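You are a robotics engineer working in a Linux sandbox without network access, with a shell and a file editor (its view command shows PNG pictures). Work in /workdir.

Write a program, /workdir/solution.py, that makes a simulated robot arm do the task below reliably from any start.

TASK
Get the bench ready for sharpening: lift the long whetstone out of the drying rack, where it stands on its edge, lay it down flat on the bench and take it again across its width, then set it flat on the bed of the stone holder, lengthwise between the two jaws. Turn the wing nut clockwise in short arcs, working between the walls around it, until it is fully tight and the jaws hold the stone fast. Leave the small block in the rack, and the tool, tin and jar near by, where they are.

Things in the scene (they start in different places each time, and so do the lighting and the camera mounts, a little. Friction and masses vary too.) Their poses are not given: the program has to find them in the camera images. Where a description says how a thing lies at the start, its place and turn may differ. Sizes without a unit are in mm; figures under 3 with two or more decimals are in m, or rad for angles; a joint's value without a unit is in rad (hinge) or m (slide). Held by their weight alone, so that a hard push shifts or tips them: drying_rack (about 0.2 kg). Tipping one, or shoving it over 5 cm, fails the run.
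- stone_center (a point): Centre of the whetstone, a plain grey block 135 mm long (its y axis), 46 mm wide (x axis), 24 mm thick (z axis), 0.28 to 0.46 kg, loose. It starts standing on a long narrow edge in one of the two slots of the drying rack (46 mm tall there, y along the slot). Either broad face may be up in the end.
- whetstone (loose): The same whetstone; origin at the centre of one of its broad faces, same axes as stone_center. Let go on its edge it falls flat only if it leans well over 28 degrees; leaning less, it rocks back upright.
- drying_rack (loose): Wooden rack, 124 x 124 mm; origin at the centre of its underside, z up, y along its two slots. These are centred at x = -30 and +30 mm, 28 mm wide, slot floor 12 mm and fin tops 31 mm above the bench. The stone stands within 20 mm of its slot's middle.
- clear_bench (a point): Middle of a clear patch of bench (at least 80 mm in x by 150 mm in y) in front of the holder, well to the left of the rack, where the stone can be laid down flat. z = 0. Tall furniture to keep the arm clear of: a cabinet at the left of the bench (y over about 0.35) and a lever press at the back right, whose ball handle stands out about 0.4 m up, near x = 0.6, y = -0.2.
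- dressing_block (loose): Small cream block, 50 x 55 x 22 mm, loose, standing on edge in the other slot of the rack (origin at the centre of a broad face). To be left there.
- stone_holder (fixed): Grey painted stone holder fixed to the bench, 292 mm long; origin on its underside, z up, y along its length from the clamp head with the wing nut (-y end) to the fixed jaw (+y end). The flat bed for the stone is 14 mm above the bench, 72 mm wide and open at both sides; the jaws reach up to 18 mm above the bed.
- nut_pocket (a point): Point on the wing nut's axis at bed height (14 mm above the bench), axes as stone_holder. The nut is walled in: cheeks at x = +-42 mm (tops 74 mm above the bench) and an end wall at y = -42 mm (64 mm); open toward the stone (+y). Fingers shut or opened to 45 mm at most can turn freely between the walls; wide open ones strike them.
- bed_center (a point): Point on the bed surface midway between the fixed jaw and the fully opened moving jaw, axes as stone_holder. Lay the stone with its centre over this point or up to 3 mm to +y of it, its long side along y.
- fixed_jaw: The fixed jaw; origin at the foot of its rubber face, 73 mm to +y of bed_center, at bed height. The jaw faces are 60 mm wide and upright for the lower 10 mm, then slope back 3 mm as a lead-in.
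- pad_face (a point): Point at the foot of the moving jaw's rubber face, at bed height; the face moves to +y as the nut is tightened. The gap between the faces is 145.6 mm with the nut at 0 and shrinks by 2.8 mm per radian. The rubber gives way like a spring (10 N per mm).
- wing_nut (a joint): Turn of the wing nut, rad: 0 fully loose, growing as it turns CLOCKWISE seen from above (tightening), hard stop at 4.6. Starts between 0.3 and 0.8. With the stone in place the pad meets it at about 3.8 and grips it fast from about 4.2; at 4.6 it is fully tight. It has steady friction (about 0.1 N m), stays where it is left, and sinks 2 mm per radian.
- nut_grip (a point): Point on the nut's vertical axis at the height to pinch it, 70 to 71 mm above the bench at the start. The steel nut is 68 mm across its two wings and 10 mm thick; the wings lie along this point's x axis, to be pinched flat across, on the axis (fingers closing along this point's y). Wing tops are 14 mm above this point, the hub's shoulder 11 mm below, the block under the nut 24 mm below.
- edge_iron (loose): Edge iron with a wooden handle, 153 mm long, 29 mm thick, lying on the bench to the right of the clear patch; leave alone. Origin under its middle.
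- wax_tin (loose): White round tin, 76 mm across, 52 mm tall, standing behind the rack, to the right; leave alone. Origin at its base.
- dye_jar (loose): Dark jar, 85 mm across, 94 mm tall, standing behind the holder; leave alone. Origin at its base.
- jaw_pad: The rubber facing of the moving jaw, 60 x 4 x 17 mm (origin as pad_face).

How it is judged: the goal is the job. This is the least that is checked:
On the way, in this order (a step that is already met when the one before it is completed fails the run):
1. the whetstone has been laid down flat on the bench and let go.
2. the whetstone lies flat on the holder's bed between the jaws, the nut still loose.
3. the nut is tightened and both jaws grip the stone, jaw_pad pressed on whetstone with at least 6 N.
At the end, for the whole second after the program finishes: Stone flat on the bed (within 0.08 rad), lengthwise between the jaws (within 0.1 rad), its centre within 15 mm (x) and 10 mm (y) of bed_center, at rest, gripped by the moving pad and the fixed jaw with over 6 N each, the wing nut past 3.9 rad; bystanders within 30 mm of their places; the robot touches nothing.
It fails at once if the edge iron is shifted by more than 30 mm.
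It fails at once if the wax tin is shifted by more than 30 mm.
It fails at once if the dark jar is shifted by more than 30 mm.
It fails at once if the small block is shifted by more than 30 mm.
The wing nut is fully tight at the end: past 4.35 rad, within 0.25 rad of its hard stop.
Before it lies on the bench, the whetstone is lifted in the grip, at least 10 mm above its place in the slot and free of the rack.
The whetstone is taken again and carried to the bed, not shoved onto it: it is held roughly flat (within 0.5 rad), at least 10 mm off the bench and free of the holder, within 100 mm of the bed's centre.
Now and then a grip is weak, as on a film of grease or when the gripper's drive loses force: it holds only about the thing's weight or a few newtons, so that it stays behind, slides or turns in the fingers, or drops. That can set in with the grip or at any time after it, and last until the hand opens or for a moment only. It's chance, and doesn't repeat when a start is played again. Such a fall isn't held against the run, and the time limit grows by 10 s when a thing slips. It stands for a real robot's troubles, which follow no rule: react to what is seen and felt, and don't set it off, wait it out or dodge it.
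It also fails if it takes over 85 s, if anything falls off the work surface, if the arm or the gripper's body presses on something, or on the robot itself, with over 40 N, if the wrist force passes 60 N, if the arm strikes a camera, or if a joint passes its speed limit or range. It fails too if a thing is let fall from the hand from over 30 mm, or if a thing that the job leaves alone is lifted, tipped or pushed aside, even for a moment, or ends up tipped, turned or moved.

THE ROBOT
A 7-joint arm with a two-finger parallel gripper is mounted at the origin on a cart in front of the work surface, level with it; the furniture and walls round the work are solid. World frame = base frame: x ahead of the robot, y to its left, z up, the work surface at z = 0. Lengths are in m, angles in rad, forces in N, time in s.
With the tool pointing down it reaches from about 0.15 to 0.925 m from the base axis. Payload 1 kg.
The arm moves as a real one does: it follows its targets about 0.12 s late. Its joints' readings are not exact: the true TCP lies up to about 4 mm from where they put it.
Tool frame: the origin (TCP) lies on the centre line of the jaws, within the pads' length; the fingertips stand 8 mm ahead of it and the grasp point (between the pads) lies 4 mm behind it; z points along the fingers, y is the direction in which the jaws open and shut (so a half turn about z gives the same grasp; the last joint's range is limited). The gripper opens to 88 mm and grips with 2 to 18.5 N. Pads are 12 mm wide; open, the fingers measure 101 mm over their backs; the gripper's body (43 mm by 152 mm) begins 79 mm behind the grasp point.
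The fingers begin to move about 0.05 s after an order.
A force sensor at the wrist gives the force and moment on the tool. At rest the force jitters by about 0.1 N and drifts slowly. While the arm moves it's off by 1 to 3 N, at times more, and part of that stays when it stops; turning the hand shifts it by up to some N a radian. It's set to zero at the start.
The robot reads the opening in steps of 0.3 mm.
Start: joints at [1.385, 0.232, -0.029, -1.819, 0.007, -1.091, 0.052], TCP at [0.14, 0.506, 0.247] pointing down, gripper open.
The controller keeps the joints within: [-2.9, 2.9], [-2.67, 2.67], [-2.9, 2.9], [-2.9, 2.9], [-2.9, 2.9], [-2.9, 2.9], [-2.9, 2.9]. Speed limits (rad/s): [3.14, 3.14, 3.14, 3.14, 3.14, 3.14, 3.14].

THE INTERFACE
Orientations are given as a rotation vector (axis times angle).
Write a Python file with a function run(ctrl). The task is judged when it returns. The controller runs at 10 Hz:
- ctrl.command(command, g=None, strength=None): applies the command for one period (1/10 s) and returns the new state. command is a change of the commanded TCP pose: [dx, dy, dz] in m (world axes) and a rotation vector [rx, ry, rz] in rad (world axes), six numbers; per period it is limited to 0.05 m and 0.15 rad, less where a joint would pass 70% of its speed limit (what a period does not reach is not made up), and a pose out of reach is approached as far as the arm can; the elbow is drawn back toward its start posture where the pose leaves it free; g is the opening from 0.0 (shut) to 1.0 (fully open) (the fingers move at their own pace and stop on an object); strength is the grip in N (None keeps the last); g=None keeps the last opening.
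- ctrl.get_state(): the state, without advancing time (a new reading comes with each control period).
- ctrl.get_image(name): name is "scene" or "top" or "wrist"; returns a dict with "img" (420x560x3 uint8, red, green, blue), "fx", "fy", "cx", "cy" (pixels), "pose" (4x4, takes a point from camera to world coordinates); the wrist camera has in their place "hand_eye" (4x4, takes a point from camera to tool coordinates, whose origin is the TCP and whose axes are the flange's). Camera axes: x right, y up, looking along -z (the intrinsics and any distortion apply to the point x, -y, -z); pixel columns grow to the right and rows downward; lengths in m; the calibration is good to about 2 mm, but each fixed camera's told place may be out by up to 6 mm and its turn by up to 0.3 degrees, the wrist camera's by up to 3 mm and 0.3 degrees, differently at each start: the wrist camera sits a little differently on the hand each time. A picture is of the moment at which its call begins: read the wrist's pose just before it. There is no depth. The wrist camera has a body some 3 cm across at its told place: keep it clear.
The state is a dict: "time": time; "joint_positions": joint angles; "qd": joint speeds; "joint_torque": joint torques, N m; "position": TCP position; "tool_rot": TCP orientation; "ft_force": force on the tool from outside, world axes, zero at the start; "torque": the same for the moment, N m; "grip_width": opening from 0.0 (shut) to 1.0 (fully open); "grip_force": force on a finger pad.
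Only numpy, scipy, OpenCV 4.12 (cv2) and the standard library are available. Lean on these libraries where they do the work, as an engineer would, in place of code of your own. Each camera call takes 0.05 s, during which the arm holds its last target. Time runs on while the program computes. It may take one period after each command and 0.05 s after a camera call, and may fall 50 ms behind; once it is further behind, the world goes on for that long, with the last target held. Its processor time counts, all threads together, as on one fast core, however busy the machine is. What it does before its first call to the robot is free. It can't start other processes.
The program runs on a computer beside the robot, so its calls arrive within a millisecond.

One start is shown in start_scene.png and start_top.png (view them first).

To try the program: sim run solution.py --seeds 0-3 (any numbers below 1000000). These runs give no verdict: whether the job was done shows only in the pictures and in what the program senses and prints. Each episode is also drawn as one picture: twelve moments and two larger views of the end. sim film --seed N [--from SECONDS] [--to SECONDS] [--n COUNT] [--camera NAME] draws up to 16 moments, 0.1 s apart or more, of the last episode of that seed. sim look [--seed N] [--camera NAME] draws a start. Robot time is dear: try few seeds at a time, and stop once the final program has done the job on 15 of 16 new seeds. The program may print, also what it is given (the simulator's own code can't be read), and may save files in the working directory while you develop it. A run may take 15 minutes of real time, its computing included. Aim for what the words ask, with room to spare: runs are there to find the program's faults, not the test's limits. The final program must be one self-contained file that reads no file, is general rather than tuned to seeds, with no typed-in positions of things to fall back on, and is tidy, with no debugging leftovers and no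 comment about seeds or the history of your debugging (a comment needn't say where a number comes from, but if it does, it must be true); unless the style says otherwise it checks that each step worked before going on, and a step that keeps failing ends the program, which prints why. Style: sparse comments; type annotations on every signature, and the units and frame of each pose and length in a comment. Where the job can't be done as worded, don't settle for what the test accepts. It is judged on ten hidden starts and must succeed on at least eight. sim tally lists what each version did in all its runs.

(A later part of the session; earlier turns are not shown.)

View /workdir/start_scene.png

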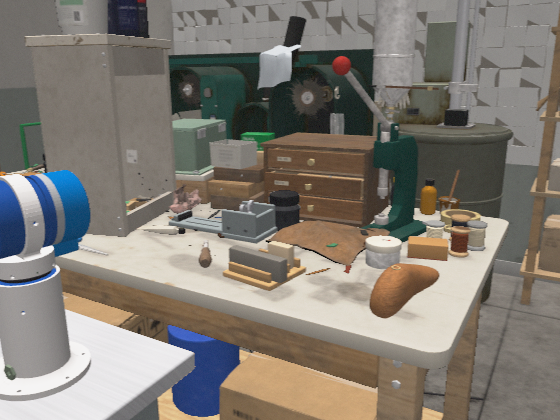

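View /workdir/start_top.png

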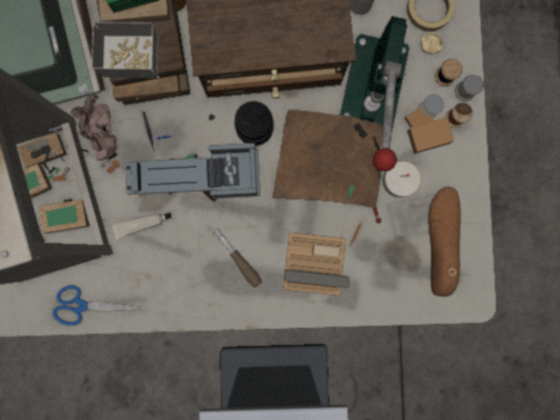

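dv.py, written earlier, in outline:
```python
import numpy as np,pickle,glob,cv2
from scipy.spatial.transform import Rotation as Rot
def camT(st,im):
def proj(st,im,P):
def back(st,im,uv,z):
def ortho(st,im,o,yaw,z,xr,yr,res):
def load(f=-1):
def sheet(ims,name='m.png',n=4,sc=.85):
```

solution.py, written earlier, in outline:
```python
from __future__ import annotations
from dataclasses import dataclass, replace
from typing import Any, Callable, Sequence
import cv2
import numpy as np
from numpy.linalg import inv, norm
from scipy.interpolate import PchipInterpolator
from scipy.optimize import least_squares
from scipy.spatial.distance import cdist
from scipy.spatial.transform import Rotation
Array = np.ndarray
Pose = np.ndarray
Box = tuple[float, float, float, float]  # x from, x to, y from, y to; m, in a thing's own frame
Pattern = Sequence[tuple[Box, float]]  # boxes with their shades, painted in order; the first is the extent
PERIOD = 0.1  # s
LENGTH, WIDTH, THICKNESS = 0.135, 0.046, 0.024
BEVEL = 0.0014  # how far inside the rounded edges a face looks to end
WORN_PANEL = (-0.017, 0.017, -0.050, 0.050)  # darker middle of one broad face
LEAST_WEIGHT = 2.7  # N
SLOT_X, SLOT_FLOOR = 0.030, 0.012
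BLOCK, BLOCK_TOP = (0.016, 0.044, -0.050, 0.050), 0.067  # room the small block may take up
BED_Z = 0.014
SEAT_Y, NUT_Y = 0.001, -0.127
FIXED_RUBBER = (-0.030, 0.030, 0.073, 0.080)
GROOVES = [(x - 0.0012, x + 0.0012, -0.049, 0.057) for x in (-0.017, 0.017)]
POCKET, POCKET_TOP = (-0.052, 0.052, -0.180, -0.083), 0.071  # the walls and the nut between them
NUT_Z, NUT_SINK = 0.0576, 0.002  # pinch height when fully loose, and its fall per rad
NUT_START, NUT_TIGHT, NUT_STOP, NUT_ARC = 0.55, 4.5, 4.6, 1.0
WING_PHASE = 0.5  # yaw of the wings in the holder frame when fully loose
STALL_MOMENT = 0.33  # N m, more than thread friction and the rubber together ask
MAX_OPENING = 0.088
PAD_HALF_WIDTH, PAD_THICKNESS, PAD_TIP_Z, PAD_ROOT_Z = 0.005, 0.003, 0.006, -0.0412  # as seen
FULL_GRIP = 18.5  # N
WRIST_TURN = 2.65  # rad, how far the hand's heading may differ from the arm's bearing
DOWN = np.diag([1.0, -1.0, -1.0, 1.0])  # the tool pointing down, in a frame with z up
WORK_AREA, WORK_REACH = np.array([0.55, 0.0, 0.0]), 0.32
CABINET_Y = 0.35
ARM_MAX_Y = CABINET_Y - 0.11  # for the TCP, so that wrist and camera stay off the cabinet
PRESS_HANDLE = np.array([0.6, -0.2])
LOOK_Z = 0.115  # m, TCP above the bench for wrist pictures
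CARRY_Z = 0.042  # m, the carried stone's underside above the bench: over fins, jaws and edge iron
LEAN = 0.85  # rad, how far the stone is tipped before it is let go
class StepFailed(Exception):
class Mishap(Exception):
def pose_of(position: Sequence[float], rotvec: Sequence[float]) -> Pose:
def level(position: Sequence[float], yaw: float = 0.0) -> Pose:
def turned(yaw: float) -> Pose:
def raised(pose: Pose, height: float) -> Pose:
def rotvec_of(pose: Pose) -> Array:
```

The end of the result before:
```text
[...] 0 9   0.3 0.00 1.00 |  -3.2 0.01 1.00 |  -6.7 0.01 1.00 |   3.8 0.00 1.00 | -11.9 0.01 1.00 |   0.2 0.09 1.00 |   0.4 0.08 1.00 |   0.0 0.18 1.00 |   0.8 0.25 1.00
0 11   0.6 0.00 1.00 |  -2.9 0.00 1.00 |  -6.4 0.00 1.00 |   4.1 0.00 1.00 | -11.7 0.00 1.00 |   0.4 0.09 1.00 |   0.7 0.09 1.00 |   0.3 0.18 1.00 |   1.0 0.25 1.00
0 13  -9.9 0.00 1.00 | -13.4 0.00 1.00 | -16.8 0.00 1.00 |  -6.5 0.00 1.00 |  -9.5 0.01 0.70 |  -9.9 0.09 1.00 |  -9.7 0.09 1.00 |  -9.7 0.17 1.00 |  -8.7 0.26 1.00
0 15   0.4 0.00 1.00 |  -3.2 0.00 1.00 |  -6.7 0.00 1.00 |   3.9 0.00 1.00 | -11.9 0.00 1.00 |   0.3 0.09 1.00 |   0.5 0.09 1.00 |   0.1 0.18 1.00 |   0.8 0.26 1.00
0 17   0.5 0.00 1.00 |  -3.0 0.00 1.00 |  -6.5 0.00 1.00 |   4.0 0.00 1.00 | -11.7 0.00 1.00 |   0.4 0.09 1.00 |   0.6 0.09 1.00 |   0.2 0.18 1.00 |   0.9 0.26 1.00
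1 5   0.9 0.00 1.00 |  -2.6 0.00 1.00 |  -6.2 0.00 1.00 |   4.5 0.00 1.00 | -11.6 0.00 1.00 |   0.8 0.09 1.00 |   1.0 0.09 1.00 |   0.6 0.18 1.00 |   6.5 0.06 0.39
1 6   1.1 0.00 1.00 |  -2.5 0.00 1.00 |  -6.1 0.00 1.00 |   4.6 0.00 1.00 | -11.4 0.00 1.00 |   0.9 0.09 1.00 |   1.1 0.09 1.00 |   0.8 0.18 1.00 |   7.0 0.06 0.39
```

```bash
cd /workdir && cat solution.py hook.py > dev.py && sim run dev.py --seeds 200,205 2>&1 | tail -80
```

```text
seed 200: ran (58.93 s, 0.17 s of it while the program computed)
  peaks (forces smoothed over 0.04 s; joint_speed as a share of its limit): {'wrist_N': 14.48, 'joint_speed': 0.47}
  printed:
    d/r_1799219309840.pkl
      spot 0.024 [ 0.5697 -0.0956  0.0547] 0.0 1.0
      held 0.024 [-0.135  -0.0194 -3.8986] 0.003 1.0
      held 0.024 [-0.1331 -0.0074 -3.8491] 0.001 1.0
      spot 0.046 [0.4517 0.2132 0.0196] 0.002 1.0
     19.7 s: the stone lies flat on the bench
      held 0.046 [-1.1031 -0.7688  0.0193] 0.004 1.0
      held 0.046 [-1.1123 -0.0098 -0.0706] 0.004 1.0
      spot 0.046 [0.6466 0.2207 0.0336] 0.01 1.0
     29.7 s: the stone lies between the jaws
     31.4 s: the nut is at 0.39 rad
     43.0 s: the nut is at 2.66 rad
     56.0 s: the nut is at 4.60 rad
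      spot 0.046 [0.6517 0.2301 0.0333] 0.012 1.0
    gave up: the stone has shifted in the jaws
seed 205: ran (57.95 s, 0.3 s of it while the program computed)
  peaks (forces smoothed over 0.04 s; joint_speed as a share of its limit): {'wrist_N': 11.44, 'joint_speed': 0.47}
  printed:
    d/r_1799219309998.pkl
      spot 0.024 [ 0.4959 -0.1307  0.058 ] 0.0 0.95
      held 0.024 [0.0143 0.0009 0.3983] 0.001 1.0
      held 0.024 [ 0.016  -0.0018  0.4473] 0.003 1.0
      spot 0.046 [0.4608 0.2176 0.0241] 0.014 1.0
     19.4 s: the stone lies flat on the bench
      held 0.046 [-0.2158 -0.4303  0.5536] 0.0 1.0
      held 0.046 [-0.2256  0.0176  0.5465] 0.003 1.0
      spot 0.046 [0.6423 0.1895 0.0384] 0.0 1.0
     29.6 s: the stone lies between the jaws
     30.9 s: the nut is at 0.31 rad
     42.3 s: the nut is at 2.71 rad
     54.8 s: the nut is at 4.60 rad
      spot 0.046 [0.643  0.1933 0.0381] 0.009 1.0
     56.6 s: done: the stone is clamped at x = 0.0 mm, y = 5.4 mm from the bed's centre
seed 200 drawn, picture: /workdir/pics/film_33_200.png
seed 205 drawn, picture: /workdir/pics/film_33_205.png
2 run
```

```bash
cd /workdir && python3 -c "
from dv import *
l,i=load(2)
print(len(i))
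sheet(i[3:],n=4,sc=.85)
for k,(n,st,im) in enumerate(i):
    R=Rot.from_rotvec(st['tool_rot']).as_matrix()
    print(k,st['time'],st['position'],np.arctan2(R[1,0],R[0,0]))
f=[np.linalg.norm(s['ft_force']) for s in l]; k=np.argmax(f); print(l[k]['time'],f[k])
dump(l,l[k]['time']-1,l[k]['time']+.6)
"
```

View /workdir/m.png

View /workdir/pics/film_33_200.png

```text
15
0 0.0 [0.1398 0.5056 0.2458] 1.3010084569921476
1 0.175 [0.1398 0.5056 0.2458] 1.3010121774183614
2 1.625 [0.4438 0.221  0.1482] 1.5577938215948004
3 3.775 [0.6387 0.1922 0.1149] 1.2706271217799407
4 5.725 [ 0.5653 -0.1326  0.0777] 1.5710660006951391
5 9.325 [ 0.5688 -0.0958  0.0538] 1.5730984770583947
6 12.275 [0.4817 0.215  0.0688] 1.56959695955129
7 19.725 [0.4723 0.1947 0.1095] 1.5707571929856652
8 23.775 [0.4515 0.2134 0.0234] 1.5716366692958776
9 25.925 [0.647  0.2211 0.0505] 1.2675183827060104
10 29.675 [0.6604 0.195  0.1106] 1.2671020605929475
11 31.425 [0.5862 0.0252 0.1102] 1.2662749390197652
12 42.975 [0.6335 0.1165 0.11  ] -2.4911679024033053
13 56.025 [0.5895 0.17   0.1096] -1.3176943641620704
14 57.575 [0.6346 0.2403 0.1095] -1.8754141099690762
36.875 14.489094114248825
35.88 [610.6 101.9  67.8] -0.408 [1.2 4.2 1.3] [ 0.718 -0.36   0.123] w10.0 f19.7 q7 0.54
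35.98 [610.7 102.1  67.7] -0.484 [1.9 4.4 2.2] [ 0.711 -0.337  0.128] w10.0 f19.7 q7 0.61
36.08 [610.7 102.3  67.5] -0.560 [1.8 4.1 1. ] [ 0.715 -0.346  0.112] w10.0 f19.7 q7 0.68
36.17 [610.8 102.4  67.3] -0.637 [1.6 3.9 1. ] [ 0.706 -0.322  0.131] w10.0 f19.7 q7 0.75
36.27 [610.9 102.5  67.2] -0.714 [1.9 3.9 1.2] [ 0.682 -0.337  0.112] w10.0 f19.7 q7 0.81
36.38 [611.1 102.7  67. ] -0.790 [2.1 3.7 1.4] [ 0.674 -0.345  0.111] w10.0 f19.7 q7 0.88
36.48 [611.2 102.8  66.9] -0.867 [1.1 5.  1.4] [ 0.671 -0.354  0.117] w10.0 f19.7 q7 0.95
36.58 [611.3 102.9  66.7] -0.928 [1.4 4.1 2.1] [ 0.701 -0.302  0.119] w10.0 f19.7 q7 1.01
36.67 [611.3 102.9  66.7] -0.950 [1.7 5.6 2.3] [ 0.949 -0.306  0.104] w10.0 f19.7 q7 1.03
36.77 [610.3 101.9  66.6] -0.955 [-4.2  2.8  7.6] [0.423 0.787 0.049] w14.0 f3.5 q7 1.04
36.88 [607.6  99.8  66.5] -0.959 [-8.3  2.6 11.6] [0.572 1.361 0.068] w21.0 f6.0 q7 1.05
36.98 [607.2  99.6  66.5] -0.959 [-7.6  2.5 11.1] [0.542 1.288 0.076] w21.9 f5.7 q7 1.05
37.08 [607.2  99.6  66.5] -0.959 [-8.   2.4 11.6] [0.532 1.305 0.059] w21.9 f5.8 q7 1.06
37.17 [608.5 100.5  66.6] -0.959 [-2.3  5.5  8.4] [1.013 0.37  0.062] w18.0 f4.3 q7 1.06
37.27 [611.5 102.8  66.7] -0.957 [0.3 4.7 5.5] [ 0.793 -0.09   0.003] w9.6 f19.6 q7 1.07
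37.38 [611.5 102.7  66.8] -0.957 [-0.5  5.   5.6] [0.884 0.036 0.017] w9.6 f19.6 q7 1.07
37.48 [611.5 102.7  66.7] -0.972 [-0.1  4.8  5. ] [ 0.811 -0.044  0.115] w9.6 f19.6 q7 1.09
```

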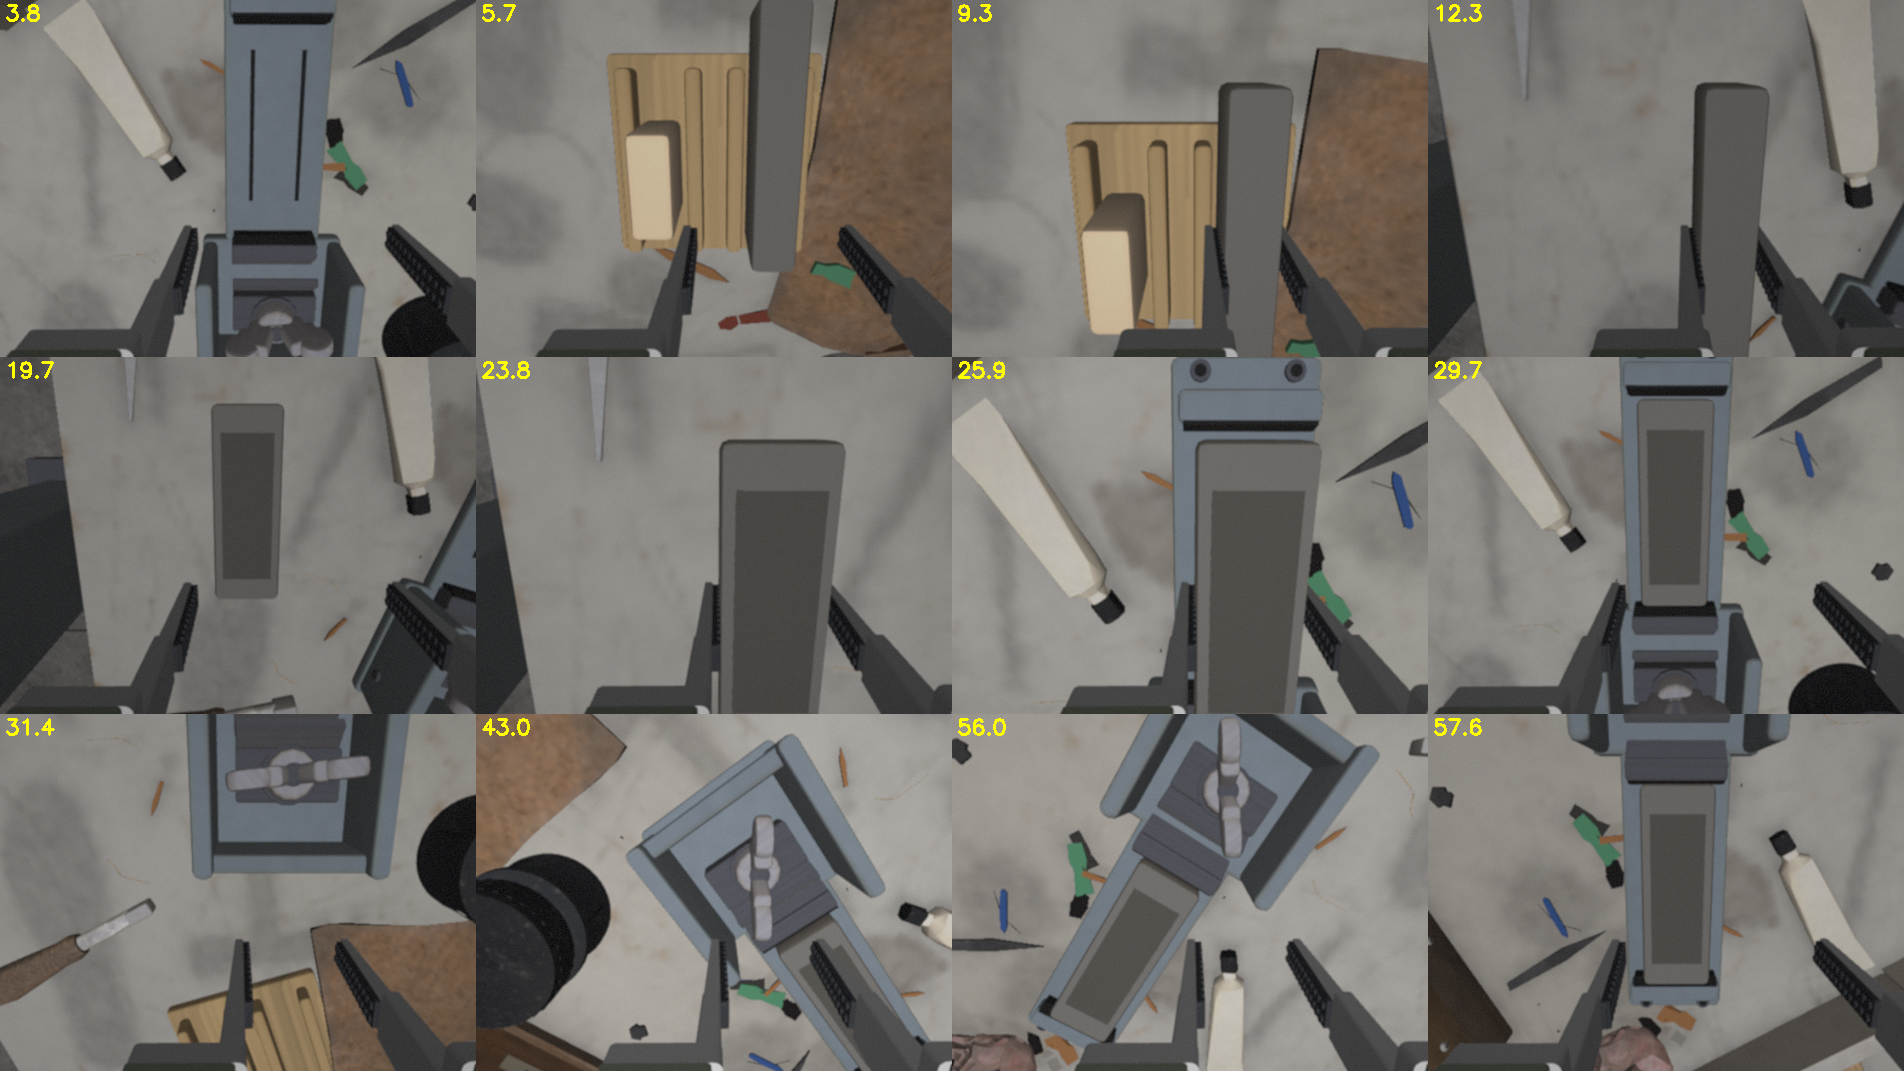

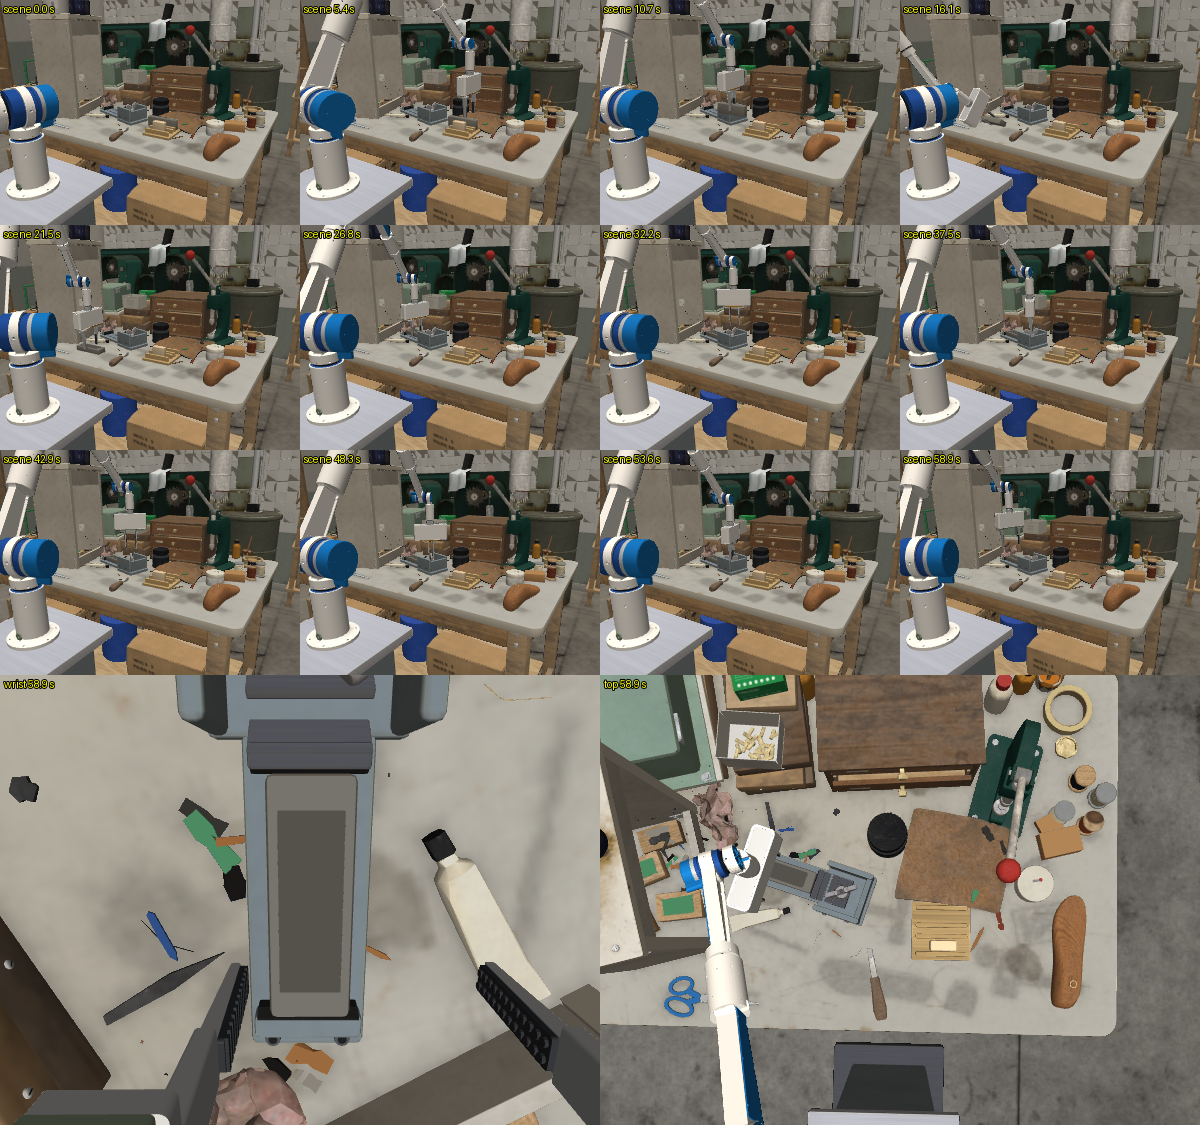

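```bash
cd /workdir && python3 -c "
from dv import *
l,i=load(2)
dump(l,32.0,42.5)
" | awk 'NR%1==0' | cut -c1-120; sim film --seed 200 --from 36.4 --to 37.4 --n 8 --camera wrist
```

```text
32.08 [597.1  60.8 112. ] 0.683 [0.  1.2 0.9] [-0.004  0.001 -0.002] w29.9 f0.0 q7 -0.60
32.17 [599.8  69.3 112.3] 0.534 [ 1.  -0.2  1. ] [ 0.009 -0.004  0.007] w29.9 f0.0 q7 -0.46
32.27 [602.1  76.6 112.5] 0.393 [-0.1  0.2  0.2] [ 0.016  0.014 -0.013] w29.9 f0.0 q7 -0.32
32.38 [604.2  82.8 112.7] 0.268 [ 0.3 -0.4 -0.4] [-0.001 -0.005 -0.01 ] w29.9 f0.0 q7 -0.20
32.48 [605.9  88.  112.8] 0.164 [ 0.1  0.3 -0.2] [ 0.021  0.002 -0.011] w29.9 f0.0 q7 -0.09
32.58 [607.2  92.  112.8] 0.083 [0.8 0.2 0.3] [ 0.006  0.008 -0.008] w29.9 f0.0 q7 -0.01
32.67 [608.1  94.9 112.9] 0.024 [-0.1  1.1 -0.5] [ 0.01  -0.004  0.003] w29.9 f0.0 q7 0.05
32.77 [608.7  96.1 113. ] -0.013 [-0.2  0.2 -0.2] [ 0.02  -0.003 -0.009] w29.9 f0.0 q7 0.09
32.88 [609.9  96.5 111.9] -0.029 [-0.5  0.4  0.3] [-0.    -0.003  0.002] w29.9 f0.0 q7 0.11
32.98 [610.7  97.6 103.6] -0.032 [-0.3 -0.4 -0. ] [ 0.016 -0.001 -0.015] w29.9 f0.0 q7 0.12
33.08 [609.5  97.6  96.4] -0.033 [-0.4 -0.2  0. ] [ 0.002  0.013 -0.018] w29.9 f0.0 q7 0.12
33.17 [609.6  97.3  94.5] -0.033 [-0.5 -0.1 -0.4] [0.011 0.004 0.007] w29.9 f0.0 q7 0.13
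33.27 [609.7  97.2  93.7] -0.033 [-0.2 -0.  -0.2] [ 0.007 -0.005 -0.   ] w29.9 f0.0 q7 0.13
33.38 [609.6  97.6  93.9] -0.064 [ 0.2 -0.3 -0.2] [-0.001 -0.014 -0.01 ] w29.9 f0.0 q7 0.16
33.48 [609.1  97.9  94.9] -0.143 [ 0.1 -0.1  0.3] [-0.002  0.002 -0.017] w29.9 f0.0 q7 0.23
33.58 [609.2  97.6  95. ] -0.174 [-0.3  0.8  0. ] [ 0.019 -0.003 -0.018] w29.9 f0.0 q7 0.26
33.67 [609.5  97.2  95. ] -0.182 [-0.   0.4 -0.2] [ 0.001 -0.007 -0.005] w29.9 f0.0 q7 0.28
33.77 [609.9  97.8  95.4] -0.186 [-0.  -0.  -0.2] [ 0.001 -0.     0.002] w29.9 f0.0 q7 0.28
33.88 [610.4  98.2  95.6] -0.192 [-0.2  0.1  0.2] [ 0.016 -0.009  0.008] w29.9 f0.0 q7 0.29
33.98 [611.   98.5  96. ] -0.195 [-0.1  0.3 -0. ] [ 0.023 -0.014 -0.003] w29.9 f0.0 q7 0.30
34.08 [610.9  98.4  96. ] -0.196 [-0.1  0.3 -0. ] [ 0.004 -0.003 -0.015] w29.9 f0.0 q7 0.31
34.17 [610.6  98.2  95.8] -0.195 [-0.   0.1  0.1] [ 0.019  0.003 -0.003] w29.9 f0.0 q7 0.31
34.27 [610.   97.8  94.6] -0.195 [-0.   0.2 -0.1] [ 0.013 -0.007 -0.004] w29.9 f0.0 q7 0.31
34.38 [610.   97.6  92.9] -0.195 [0.1 0.2 0.3] [ 0.008 -0.001 -0.02 ] w29.9 f0.0 q7 0.32
34.48 [609.9  97.6  89.7] -0.195 [0.  0.1 0.2] [ 0.007 -0.003 -0.016] w29.9 f0.0 q7 0.32
34.58 [609.7  97.6  85.7] -0.195 [-0.  -0.1 -0.6] [ 0.008 -0.003 -0.016] w29.9 f0.0 q7 0.32
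34.67 [609.6  97.5  82. ] -0.195 [ 0.1 -0.2 -0.1] [ 0.012 -0.007 -0.012] w29.9 f0.0 q7 0.32
34.77 [609.6  97.5  78.4] -0.195 [-0.2  0.1 -0.3] [ 0.004 -0.014  0.009] w29.9 f0.0 q7 0.33
34.88 [609.6  97.5  74.9] -0.195 [-0.2  0.3  0.1] [ 0.002  0.008 -0.011] w29.9 f0.0 q7 0.33
34.98 [609.6  97.5  71.5] -0.195 [-0.2 -0.1 -0.4] [-0.     0.001 -0.018] w29.9 f0.0 q7 0.33
35.08 [609.4  97.5  68.5] -0.195 [-0.1  0.2 -0.2] [ 0.01   0.007 -0.003] w29.9 f0.0 q7 0.34
35.17 [609.4  97.5  67.5] -0.195 [-0.1  0.3 -0.4] [ 0.008 -0.007 -0.006] w29.9 f0.0 q7 0.34
35.27 [609.5  97.5  67.1] -0.195 [-0.3  0.3  0.1] [ 0.146 -0.012  0.012] w25.9 f0.5 q7 0.34
35.38 [610.5 101.5  68.1] -0.190 [-2.1  1.8 12.3] [0.642 0.338 0.028] w10.0 f7.9 q7 0.34
35.48 [610.5 101.5  68.2] -0.191 [-0.9  3.9  4.5] [ 0.69   0.11  -0.008] w10.0 f19.8 q7 0.35
35.58 [610.5 101.5  68.2] -0.205 [-0.8  4.1  4.6] [0.702 0.04  0.117] w10.0 f19.8 q7 0.36
35.67 [610.5 101.6  68.1] -0.261 [1.8 4.  1.4] [ 0.739 -0.458  0.109] w10.0 f19.6 q7 0.41
35.77 [610.5 101.7  68. ] -0.332 [2.1 4.1 1.7] [ 0.73  -0.357  0.119] w10.0 f19.6 q7 0.47
35.88 [610.6 101.9  67.8] -0.408 [1.2 4.2 1.3] [ 0.718 -0.36   0.123] w10.0 f19.7 q7 0.54
35.98 [610.7 102.1  67.7] -0.484 [1.9 4.4 2.2] [ 0.711 -0.337  0.128] w10.0 f19.7 q7 0.61
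36.08 [610.7 102.3  67.5] -0.560 [1.8 4.1 1. ] [ 0.715 -0.346  0.112] w10.0 f19.7 q7 0.68
36.17 [610.8 102.4  67.3] -0.637 [1.6 3.9 1. ] [ 0.706 -0.322  0.131] w10.0 f19.7 q7 0.75
36.27 [610.9 102.5  67.2] -0.714 [1.9 3.9 1.2] [ 0.682 -0.337  0.112] w10.0 f19.7 q7 0.81
36.38 [611.1 102.7  67. ] -0.790 [2.1 3.7 1.4] [ 0.674 -0.345  0.111] w10.0 f19.7 q7 0.88
36.48 [611.2 102.8  66.9] -0.867 [1.1 5.  1.4] [ 0.671 -0.354  0.117] w10.0 f19.7 q7 0.95
36.58 [611.3 102.9  66.7] -0.928 [1.4 4.1 2.1] [ 0.701 -0.302  0.119] w10.0 f19.7 q7 1.01
36.67 [611.3 102.9  66.7] -0.950 [1.7 5.6 2.3] [ 0.949 -0.306  0.104] w10.0 f19.7 q7 1.03
36.77 [610.3 101.9  66.6] -0.955 [-4.2  2.8  7.6] [0.423 0.787 0.049] w14.0 f3.5 q7 1.04
36.88 [607.6  99.8  66.5] -0.959 [-8.3  2.6 11.6] [0.572 1.361 0.068] w21.0 f6.0 q7 1.05
36.98 [607.2  99.6  66.5] -0.959 [-7.6  2.5 11.1] [0.542 1.288 0.076] w21.9 f5.7 q7 1.05
37.08 [607.2  99.6  66.5] -0.959 [-8.   2.4 11.6] [0.532 1.305 0.059] w21.9 f5.8 q7 1.06
37.17 [608.5 100.5  66.6] -0.959 [-2.3  5.5  8.4] [1.013 0.37  0.062] w18.0 f4.3 q7 1.06
37.27 [611.5 102.8  66.7] -0.957 [0.3 4.7 5.5] [ 0.793 -0.09   0.003] w9.6 f19.6 q7 1.07
37.38 [611.5 102.7  66.8] -0.957 [-0.5  5.   5.6] [0.884 0.036 0.017] w9.6 f19.6 q7 1.07
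37.48 [611.5 102.7  66.7] -0.972 [-0.1  4.8  5. ] [ 0.811 -0.044  0.115] w9.6 f19.6 q7 1.09
37.58 [611.5 102.8  66.7] -1.027 [2.5 4.2 1.8] [ 0.802 -0.448  0.121] w9.6 f19.5 q7 1.14
37.67 [611.7 102.9  66.5] -1.099 [1.7 4.2 3.1] [ 0.83  -0.245  0.135] w9.6 f19.6 q7 1.20
37.77 [611.8 103.   66.3] -1.175 [0.4 5.  3. ] [ 0.825 -0.141  0.107] w9.6 f19.7 q7 1.27
37.88 [612.  103.   66.2] -1.251 [-0.3  5.4  3.9] [ 0.833 -0.029  0.104] w9.6 f19.7 q7 1.34
37.98 [612.2 103.1  66. ] -1.327 [-0.2  4.9  4.2] [0.827 0.059 0.109] w9.6 f19.7 q7 1.41
38.08 [612.3 103.2  65.9] -1.404 [-0.2  4.7  4.8] [0.813 0.091 0.116] w9.6 f19.7 q7 1.48
38.17 [612.5 103.2  65.7] -1.481 [-1.4  4.4  5.8] [0.791 0.17  0.122] w9.6 f19.8 q7 1.55
38.27 [612.7 103.2  65.5] -1.557 [-1.3  4.4  5.8] [0.796 0.232 0.098] w9.6 f19.8 q7 1.62
38.38 [612.8 103.2  65.4] -1.634 [-1.6  4.5  5.9] [0.776 0.308 0.106] w9.6 f19.8 q7 1.69
38.48 [613.  103.2  65.2] -1.695 [-2.7  4.6  6.9] [0.796 0.412 0.091] w9.6 f19.8 q7 1.75
38.58 [613.1 103.2  65.2] -1.716 [-3.9  5.3 10. ] [0.941 0.639 0.066] w9.6 f20.0 q7 1.77
38.67 [614.6 102.7  65.2] -1.722 [2.4 4.1 3.5] [ 0.61  -0.382 -0.033] w14.0 f2.0 q7 1.78
38.77 [613.8  98.8  63.8] -1.727 [-0.1  0.2  0.1] [ 0.057 -0.027 -0.013] w21.0 f0.3 q7 1.79
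38.88 [613.   97.8  63.1] -1.729 [ 0.  -0.1 -0.2] [-0.018  0.006 -0.003] w21.9 f0.0 q7 1.79
38.98 [613.4  98.5  63.5] -1.728 [-0.2  0.2 -0.2] [ 0.004 -0.012  0.007] w21.9 f0.0 q7 1.80
39.08 [613.1  99.3  63.9] -1.727 [-5.3  0.1  2.5] [0.056 1.001 0.02 ] w18.0 f2.3 q7 1.81
39.17 [612.6  99.5  65.1] -1.727 [-3.9  0.   3.6] [0.011 0.656 0.037] w10.0 f20.3 q7 1.81
39.27 [612.6  99.5  65.1] -1.727 [-4.4 -0.2  5.5] [-0.     0.767  0.032] w10.0 f20.5 q7 1.82
39.38 [612.6  99.5  65.1] -1.742 [-4.1 -0.2  5. ] [-0.025  0.732  0.106] w10.0 f20.5 q7 1.83
39.48 [612.5  99.5  65. ] -1.797 [-2.3 -1.2  1.1] [-0.127  0.462  0.106] w10.0 f20.1 q7 1.89
39.58 [612.3  99.5  64.9] -1.869 [-1.1 -0.   1.8] [-0.023  0.21   0.11 ] w10.0 f20.1 q7 1.95
39.67 [612.2  99.6  64.7] -1.944 [-2.6 -1.   2.8] [-0.003  0.369  0.116] w10.0 f20.2 q7 2.02
39.77 [612.   99.6  64.6] -2.020 [-2.1 -0.5  2. ] [0.007 0.359 0.121] w10.0 f20.2 q7 2.09
39.88 [611.9  99.7  64.4] -2.097 [-1.6 -0.6  2.4] [0.023 0.386 0.112] w10.0 f20.2 q7 2.16
39.98 [611.8  99.8  64.3] -2.173 [-2.1  0.1  2. ] [0.049 0.376 0.118] w10.0 f20.2 q7 2.23
40.08 [611.7  99.9  64.1] -2.250 [-2.9  0.   2.1] [0.06  0.387 0.122] w10.0 f20.2 q7 2.30
40.17 [611.6  99.9  63.9] -2.326 [-1.9 -0.2  2.6] [0.074 0.4   0.122] w10.0 f20.2 q7 2.37
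40.27 [611.5 100.1  63.8] -2.403 [-1.9  0.5  3.4] [0.083 0.382 0.092] w10.0 f20.2 q7 2.44
40.38 [611.4 100.1  63.6] -2.463 [-2.7  0.6  3.6] [0.117 0.422 0.105] w10.0 f20.2 q7 2.50
40.48 [611.4 100.2  63.5] -2.485 [-4.7  1.2  8. ] [0.282 0.869 0.089] w10.0 f20.7 q7 2.52
40.58 [612.5  99.1  63.7] -2.489 [-1.5 -3.4  2.9] [-0.495  0.196  0.03 ] w14.0 f1.6 q7 2.53
40.67 [613.5  99.3  63. ] -2.493 [-0.1 -0.1 -0.2] [-0.01  -0.013  0.005] w21.0 f0.0 q7 2.54
40.77 [613.2 100.3  62.5] -2.491 [-0.1 -0.  -0.1] [ 0.005 -0.01   0.007] w21.9 f0.0 q7 2.55
40.88 [613.1 100.3  62.6] -2.491 [-0.1  0.2 -0.2] [-0.011 -0.017 -0.005] w21.9 f0.0 q7 2.55
40.98 [613.  100.2  63.1] -2.492 [-0.  -0.1 -0.2] [ 0.011 -0.001  0.008] w21.9 f0.0 q7 2.56
41.08 [613.  100.2  65. ] -2.492 [ 0.  -0.2 -0.4] [ 0.011  0.001 -0.002] w21.9 f0.0 q7 2.57
41.17 [612.2 100.   70.1] -2.492 [ 0.3 -0.4 -0.4] [-0.006 -0.028 -0.007] w21.9 f0.0 q7 2.57
41.27 [611.9  99.9  77.9] -2.492 [-0.2  0.6 -0.4] [-0.004 -0.006 -0.003] w21.9 f0.0 q7 2.58
41.38 [612.8 100.1  84.9] -2.492 [0.3 0.2 0.1] [-0.017 -0.012  0.002] w21.9 f0.0 q7 2.59
41.48 [612.8 100.1  88.4] -2.491 [-0.  -0.2 -0.3] [-0.004 -0.004 -0.016] w25.9 f0.0 q7 2.59
41.58 [611.7  99.4  94.3] -2.491 [-0.2 -0.1  0.1] [-0.003 -0.02  -0.001] w37.6 f0.0 q7 2.60
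41.67 [610.   98.2 104.6] -2.492 [-0.8 -0.5  0.4] [-0.002  0.019 -0.003] w39.6 f0.0 q7 2.60
41.77 [614.7 101.7 110.1] -2.493 [-0.4 -0.1 -0.1] [-0.013  0.028  0.006] w39.9 f0.0 q7 2.61
41.88 [626.3 110.6 111.5] -2.491 [ 0.3 -0.4 -0.3] [ 0.019 -0.02   0.005] w39.9 f0.0 q7 2.63
41.98 [632.4 116.1 110.3] -2.490 [ 0.   0.3 -0.4] [ 0.023 -0.013 -0.001] w39.9 f0.0 q7 2.64
42.08 [633.1 116.6 109.5] -2.491 [-0.2  0.1  0. ] [-0.001  0.005  0.008] w39.9 f0.0 q7 2.64
42.17 [633.3 116.2 109.3] -2.492 [-0.3  0.1  0.1] [-0.    -0.015  0.009] w39.9 f0.0 q7 2.64
42.27 [633.6 116.2 109. ] -2.492 [ 0.1 -0.2 -0. ] [-0.002 -0.011  0.012] w39.9 f0.0 q7 2.65
42.38 [633.8 116.4 109.4] -2.491 [-0.2  0.  -0.2] [ 0.007 -0.005  0.002] w39.9 f0.0 q7 2.65
42.48 [634.1 116.6 110. ] -2.491 [-0.2 -0.3  0. ] [ 0.012 -0.009  0.004] w39.9 f0.0 q7 2.65
picture: /workdir/pics/part_7_200.png
```

View /workdir/pics/part_7_200.png

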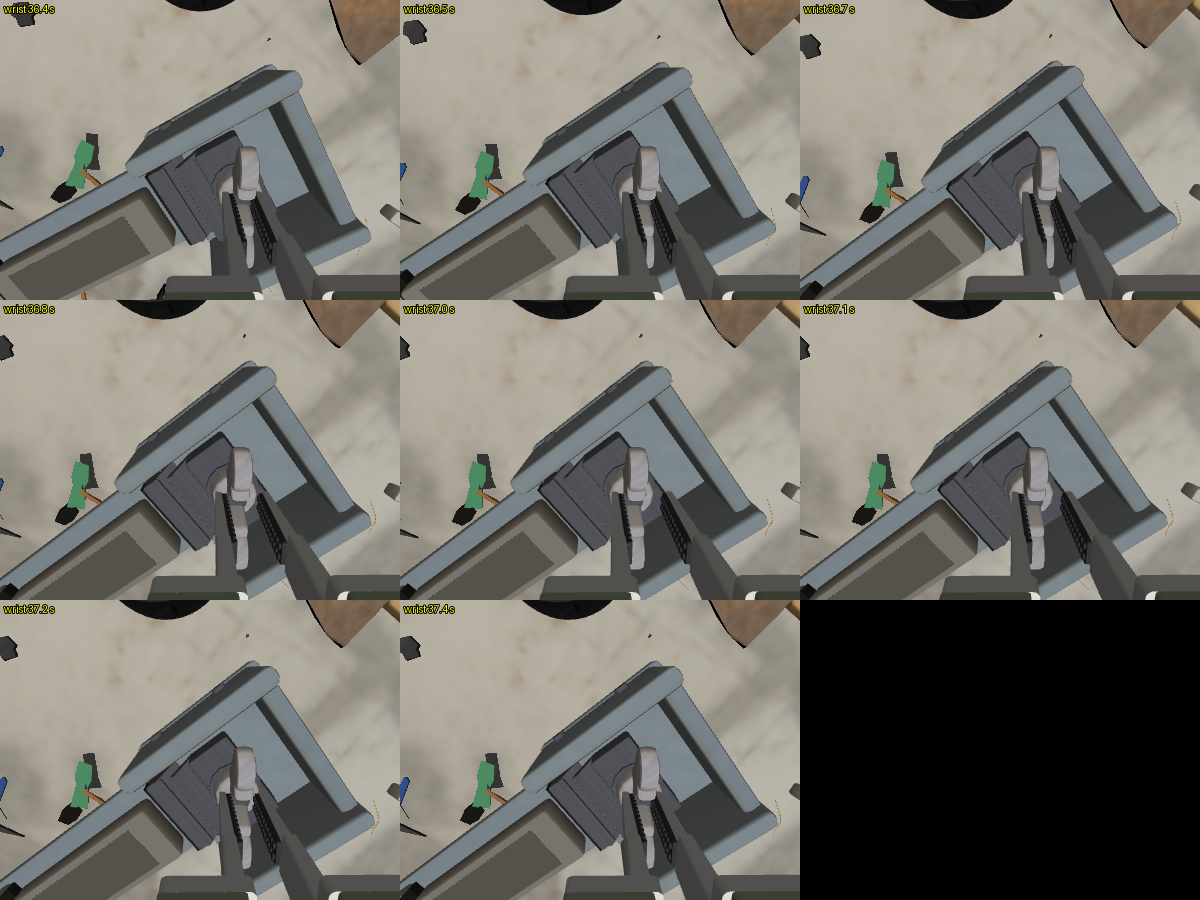

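```bash
cd /workdir && cat > t10.py <<'EOF'
from dv import load,dump
import solution as S, numpy as np, cv2
from solution import *
np.set_printoptions(precision=2,suppress=True)
tiles=[]
for f in range(4):
    l,ims=load(f)
    class C:
        k=2
        def get_state(s): return ims[s.k][1]
        def get_image(s,n): return ims[s.k][2]
    c=C(); a=Arm(c)
    for k in (1,2,3,4):
        c.k=k; a.state=c.get_state(); a.camera_fix=np.eye(4); g=a.calibrate_camera(); print(f,k,g,a.camera_fix[:3,3]*1e3,rotvec_of(a.camera_fix)*1e3, a.opening*1e3)
        if k==2:
            im=ims[k][2]; v=View.of(im,a.camera_fix@im['hand_eye']); I=cv2.resize(im['img'][:,:,::-1],None,fx=4,fy=4,interpolation=cv2.INTER_CUBIC)
            I=cv2.convertScaleAbs(I,alpha=1.7)
            for e in pad_edges(a.opening):
                p=(v.project(e)+.5)*4-.5; cv2.line(I,tuple(p[0].astype(int)),tuple(p[1].astype(int)),(0,0,255),1)
            tiles.append(np.hstack([I[1000:1560,720:1020],I[1000:1560,1740:2240]]))
cv2.imwrite('m.png',np.vstack([np.hstack(tiles[:2]),np.hstack(tiles[2:])]))
l,ims=load(2); dump(l,21.3,23.0); dump(l,26.4,28)
EOF
python3 t10.py
```

View /workdir/m.png

```text
0 1 True [-2.62  1.27  0.53] [ 0.15 -0.   -0.62] 88.12482977757604
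0 2 True [-2.68  1.36  0.48] [-0.34 -0.   -0.3 ] 88.12482977757604
0 3 True [-2.71  1.36  0.56] [-0.24  0.   -0.64] 88.12482977757604
0 4 True [-2.75  1.33  0.67] [ 0.12 -0.   -0.71] 88.12482977757604
1 1 False [0. 0. 0.] [0. 0. 0.] 88.12482977757604
1 2 True [-0.69 -0.3   0.81] [-3.53  0.    1.16] 88.12482977757604
1 3 False [0. 0. 0.] [0. 0. 0.] 88.12482977757604
1 4 True [-1.09 -0.22  1.45] [-2.14  0.    0.36] 65.84421243758511
2 1 True [-1.26  0.5  -1.42] [-4.55 -0.    1.42] 88.12482977757604
2 2 True [-4.67 -0.38  3.27] [-1.98  0.    0.3 ] 88.12482977757604
2 3 True [-1.27  0.51 -1.24] [-4.12 -0.    1.21] 88.12482977757604
2 4 True [-1.77  0.67 -0.6 ] [-3.72  0.    0.9 ] 65.84421243758511
3 1 True [-2.64  1.26  0.55] [ 0.19 -0.   -0.66] 88.12482977757604
3 2 True [-2.67  1.36  0.46] [-0.57  0.   -0.48] 88.12482977757604
3 3 True [-2.69  1.35  0.51] [-0.55  0.   -0.52] 88.12482977757604
3 4 True [-2.71  1.33  0.64] [ 0.31 -0.   -0.72] 88.12482977757604
21.38 [451.8 213.4  31.4] 1.572 [-0.2 -0.1 -0.2] [-0.01  0.    0.  ] w67.8 f0.0 q7 -1.19
21.48 [451.8 213.4  31.5] 1.572 [-0.1  0.1 -0.2] [-0.    0.   -0.01] w67.8 f0.0 q7 -1.19
21.57 [452.  213.5  31.3] 1.572 [-0.  0. -0.] [ 0.   -0.01 -0.01] w67.8 f0.0 q7 -1.19
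21.68 [452.3 213.7  29.7] 1.572 [ 0.1  0.2 -0.1] [0.   0.   0.02] w67.8 f0.0 q7 -1.19
21.77 [452.2 213.6  26.2] 1.572 [-0.2 -0.4 -0.2] [-0. -0. -0.] w67.8 f0.0 q7 -1.18
21.88 [452.  213.5  22.3] 1.572 [-0.1 -0.5 -0.2] [ 0.01 -0.01 -0.01] w67.8 f0.0 q7 -1.18
21.98 [451.9 213.4  18.6] 1.572 [-0.5  0.  -0.2] [ 0.   -0.01  0.01] w67.8 f0.0 q7 -1.18
22.07 [451.9 213.4  15. ] 1.572 [-0.2  0.2 -0.2] [-0.    0.01  0.  ] w67.8 f0.0 q7 -1.18
22.18 [451.8 213.4  11.6] 1.572 [ 0.4 -0.1 -0. ] [-0.01 -0.    0.  ] w67.8 f0.0 q7 -1.18
22.27 [451.7 213.3   8.5] 1.572 [ 0.1 -0.1 -0. ] [-0.  0. -0.] w67.8 f0.0 q7 -1.17
22.38 [451.7 213.3   8.1] 1.572 [-3.3 -0.4  9.6] [-0.07  0.5   0.  ] w67.8 f4.9 q7 -1.17
22.48 [451.7 213.3   8.1] 1.572 [-3.1 -0.4  8.7] [-0.09  0.45  0.  ] w67.8 f4.4 q7 -1.17
22.57 [452.  213.4   8.2] 1.572 [-0.8 -0.1  3.8] [-0.02  0.13 -0.01] w63.8 f2.0 q7 -1.17
22.68 [452.1 213.5   8.2] 1.572 [-0.3 -0.1  3.2] [-0.01  0.08  0.02] w53.2 f1.7 q7 -1.16
22.77 [451.9 213.5   8.2] 1.572 [0.  0.  1.9] [0.02 0.   0.01] w51.2 f1.1 q7 -1.16
22.88 [451.8 213.5   8.3] 1.572 [0.  0.1 1.1] [ 0.02 -0.02  0.  ] w51.2 f0.6 q7 -1.16
22.98 [451.9 213.5   8.3] 1.572 [ 1.  -0.1 -0.3] [ 0.01 -0.12 -0.01] w46.9 f0.3 q7 -1.16
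26.48 [647.7 220.8  40.9] 1.267 [-0.1 -0.  -3.9] [-0.   -0.   -0.01] w45.9 f18.5 q7 -0.92
26.57 [647.7 220.8  38.1] 1.267 [ 0.2  0.7 -3.7] [-0.02  0.01  0.01] w45.9 f18.5 q7 -0.92
26.68 [647.7 220.8  35.4] 1.267 [ 0.   0.4 -3.8] [-0.    0.02 -0.01] w45.9 f18.5 q7 -0.92
26.77 [647.7 220.7  32.7] 1.267 [-0.1  0.4 -4. ] [-0.02  0.01  0.01] w45.9 f18.5 q7 -0.91
26.88 [647.7 220.7  30. ] 1.267 [-0.  -0.1 -3.9] [-0.01 -0.01 -0.01] w45.9 f18.5 q7 -0.91
26.98 [647.5 220.7  27.6] 1.267 [-0.4  0.1 -3.8] [-0.01 -0.    0.01] w45.9 f18.5 q7 -0.91
27.07 [647.5 220.7  26.9] 1.267 [ 0.   0.1 -3.7] [-0.01  0.   -0.  ] w45.9 f18.5 q7 -0.91
27.18 [647.7 220.7  26.7] 1.267 [-0.1  0.1 -3.5] [-0.01  0.    0.01] w45.9 f18.5 q7 -0.91
27.27 [647.8 220.8  26.3] 1.267 [ 0.1  0.2 -3.7] [-0.    0.01 -0.01] w45.9 f18.5 q7 -0.90
27.38 [647.7 220.8  25.3] 1.267 [-0.4  0.3 -3.5] [-0.01  0.01  0.01] w45.9 f18.5 q7 -0.90
27.48 [647.7 220.8  24.2] 1.267 [-0.4 -0.4 -3.7] [-0.    0.01 -0.  ] w45.9 f18.5 q7 -0.90
27.57 [647.6 220.7  23.1] 1.267 [-0.2 -0.1 -3.6] [-0.    0.01 -0.02] w45.9 f18.5 q7 -0.90
27.68 [647.7 220.7  22.5] 1.267 [-1.5 -0.4  0.2] [0.01 0.33 0.  ] w45.9 f18.5 q7 -0.90
27.77 [647.8 220.8  22.5] 1.267 [-2.7 -0.6  2.7] [-0.03  0.59  0.02] w45.9 f18.6 q7 -0.90
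27.88 [648.7 220.5  22.6] 1.267 [ 0.5 -0.4  1.1] [-0.03 -0.09 -0.  ] w49.9 f0.4 q7 -0.90
27.98 [648.6 220.5  22.6] 1.266 [ 0.3 -0.3  0.3] [-0.04 -0.06 -0.01] w56.9 f0.3 q7 -0.90
```

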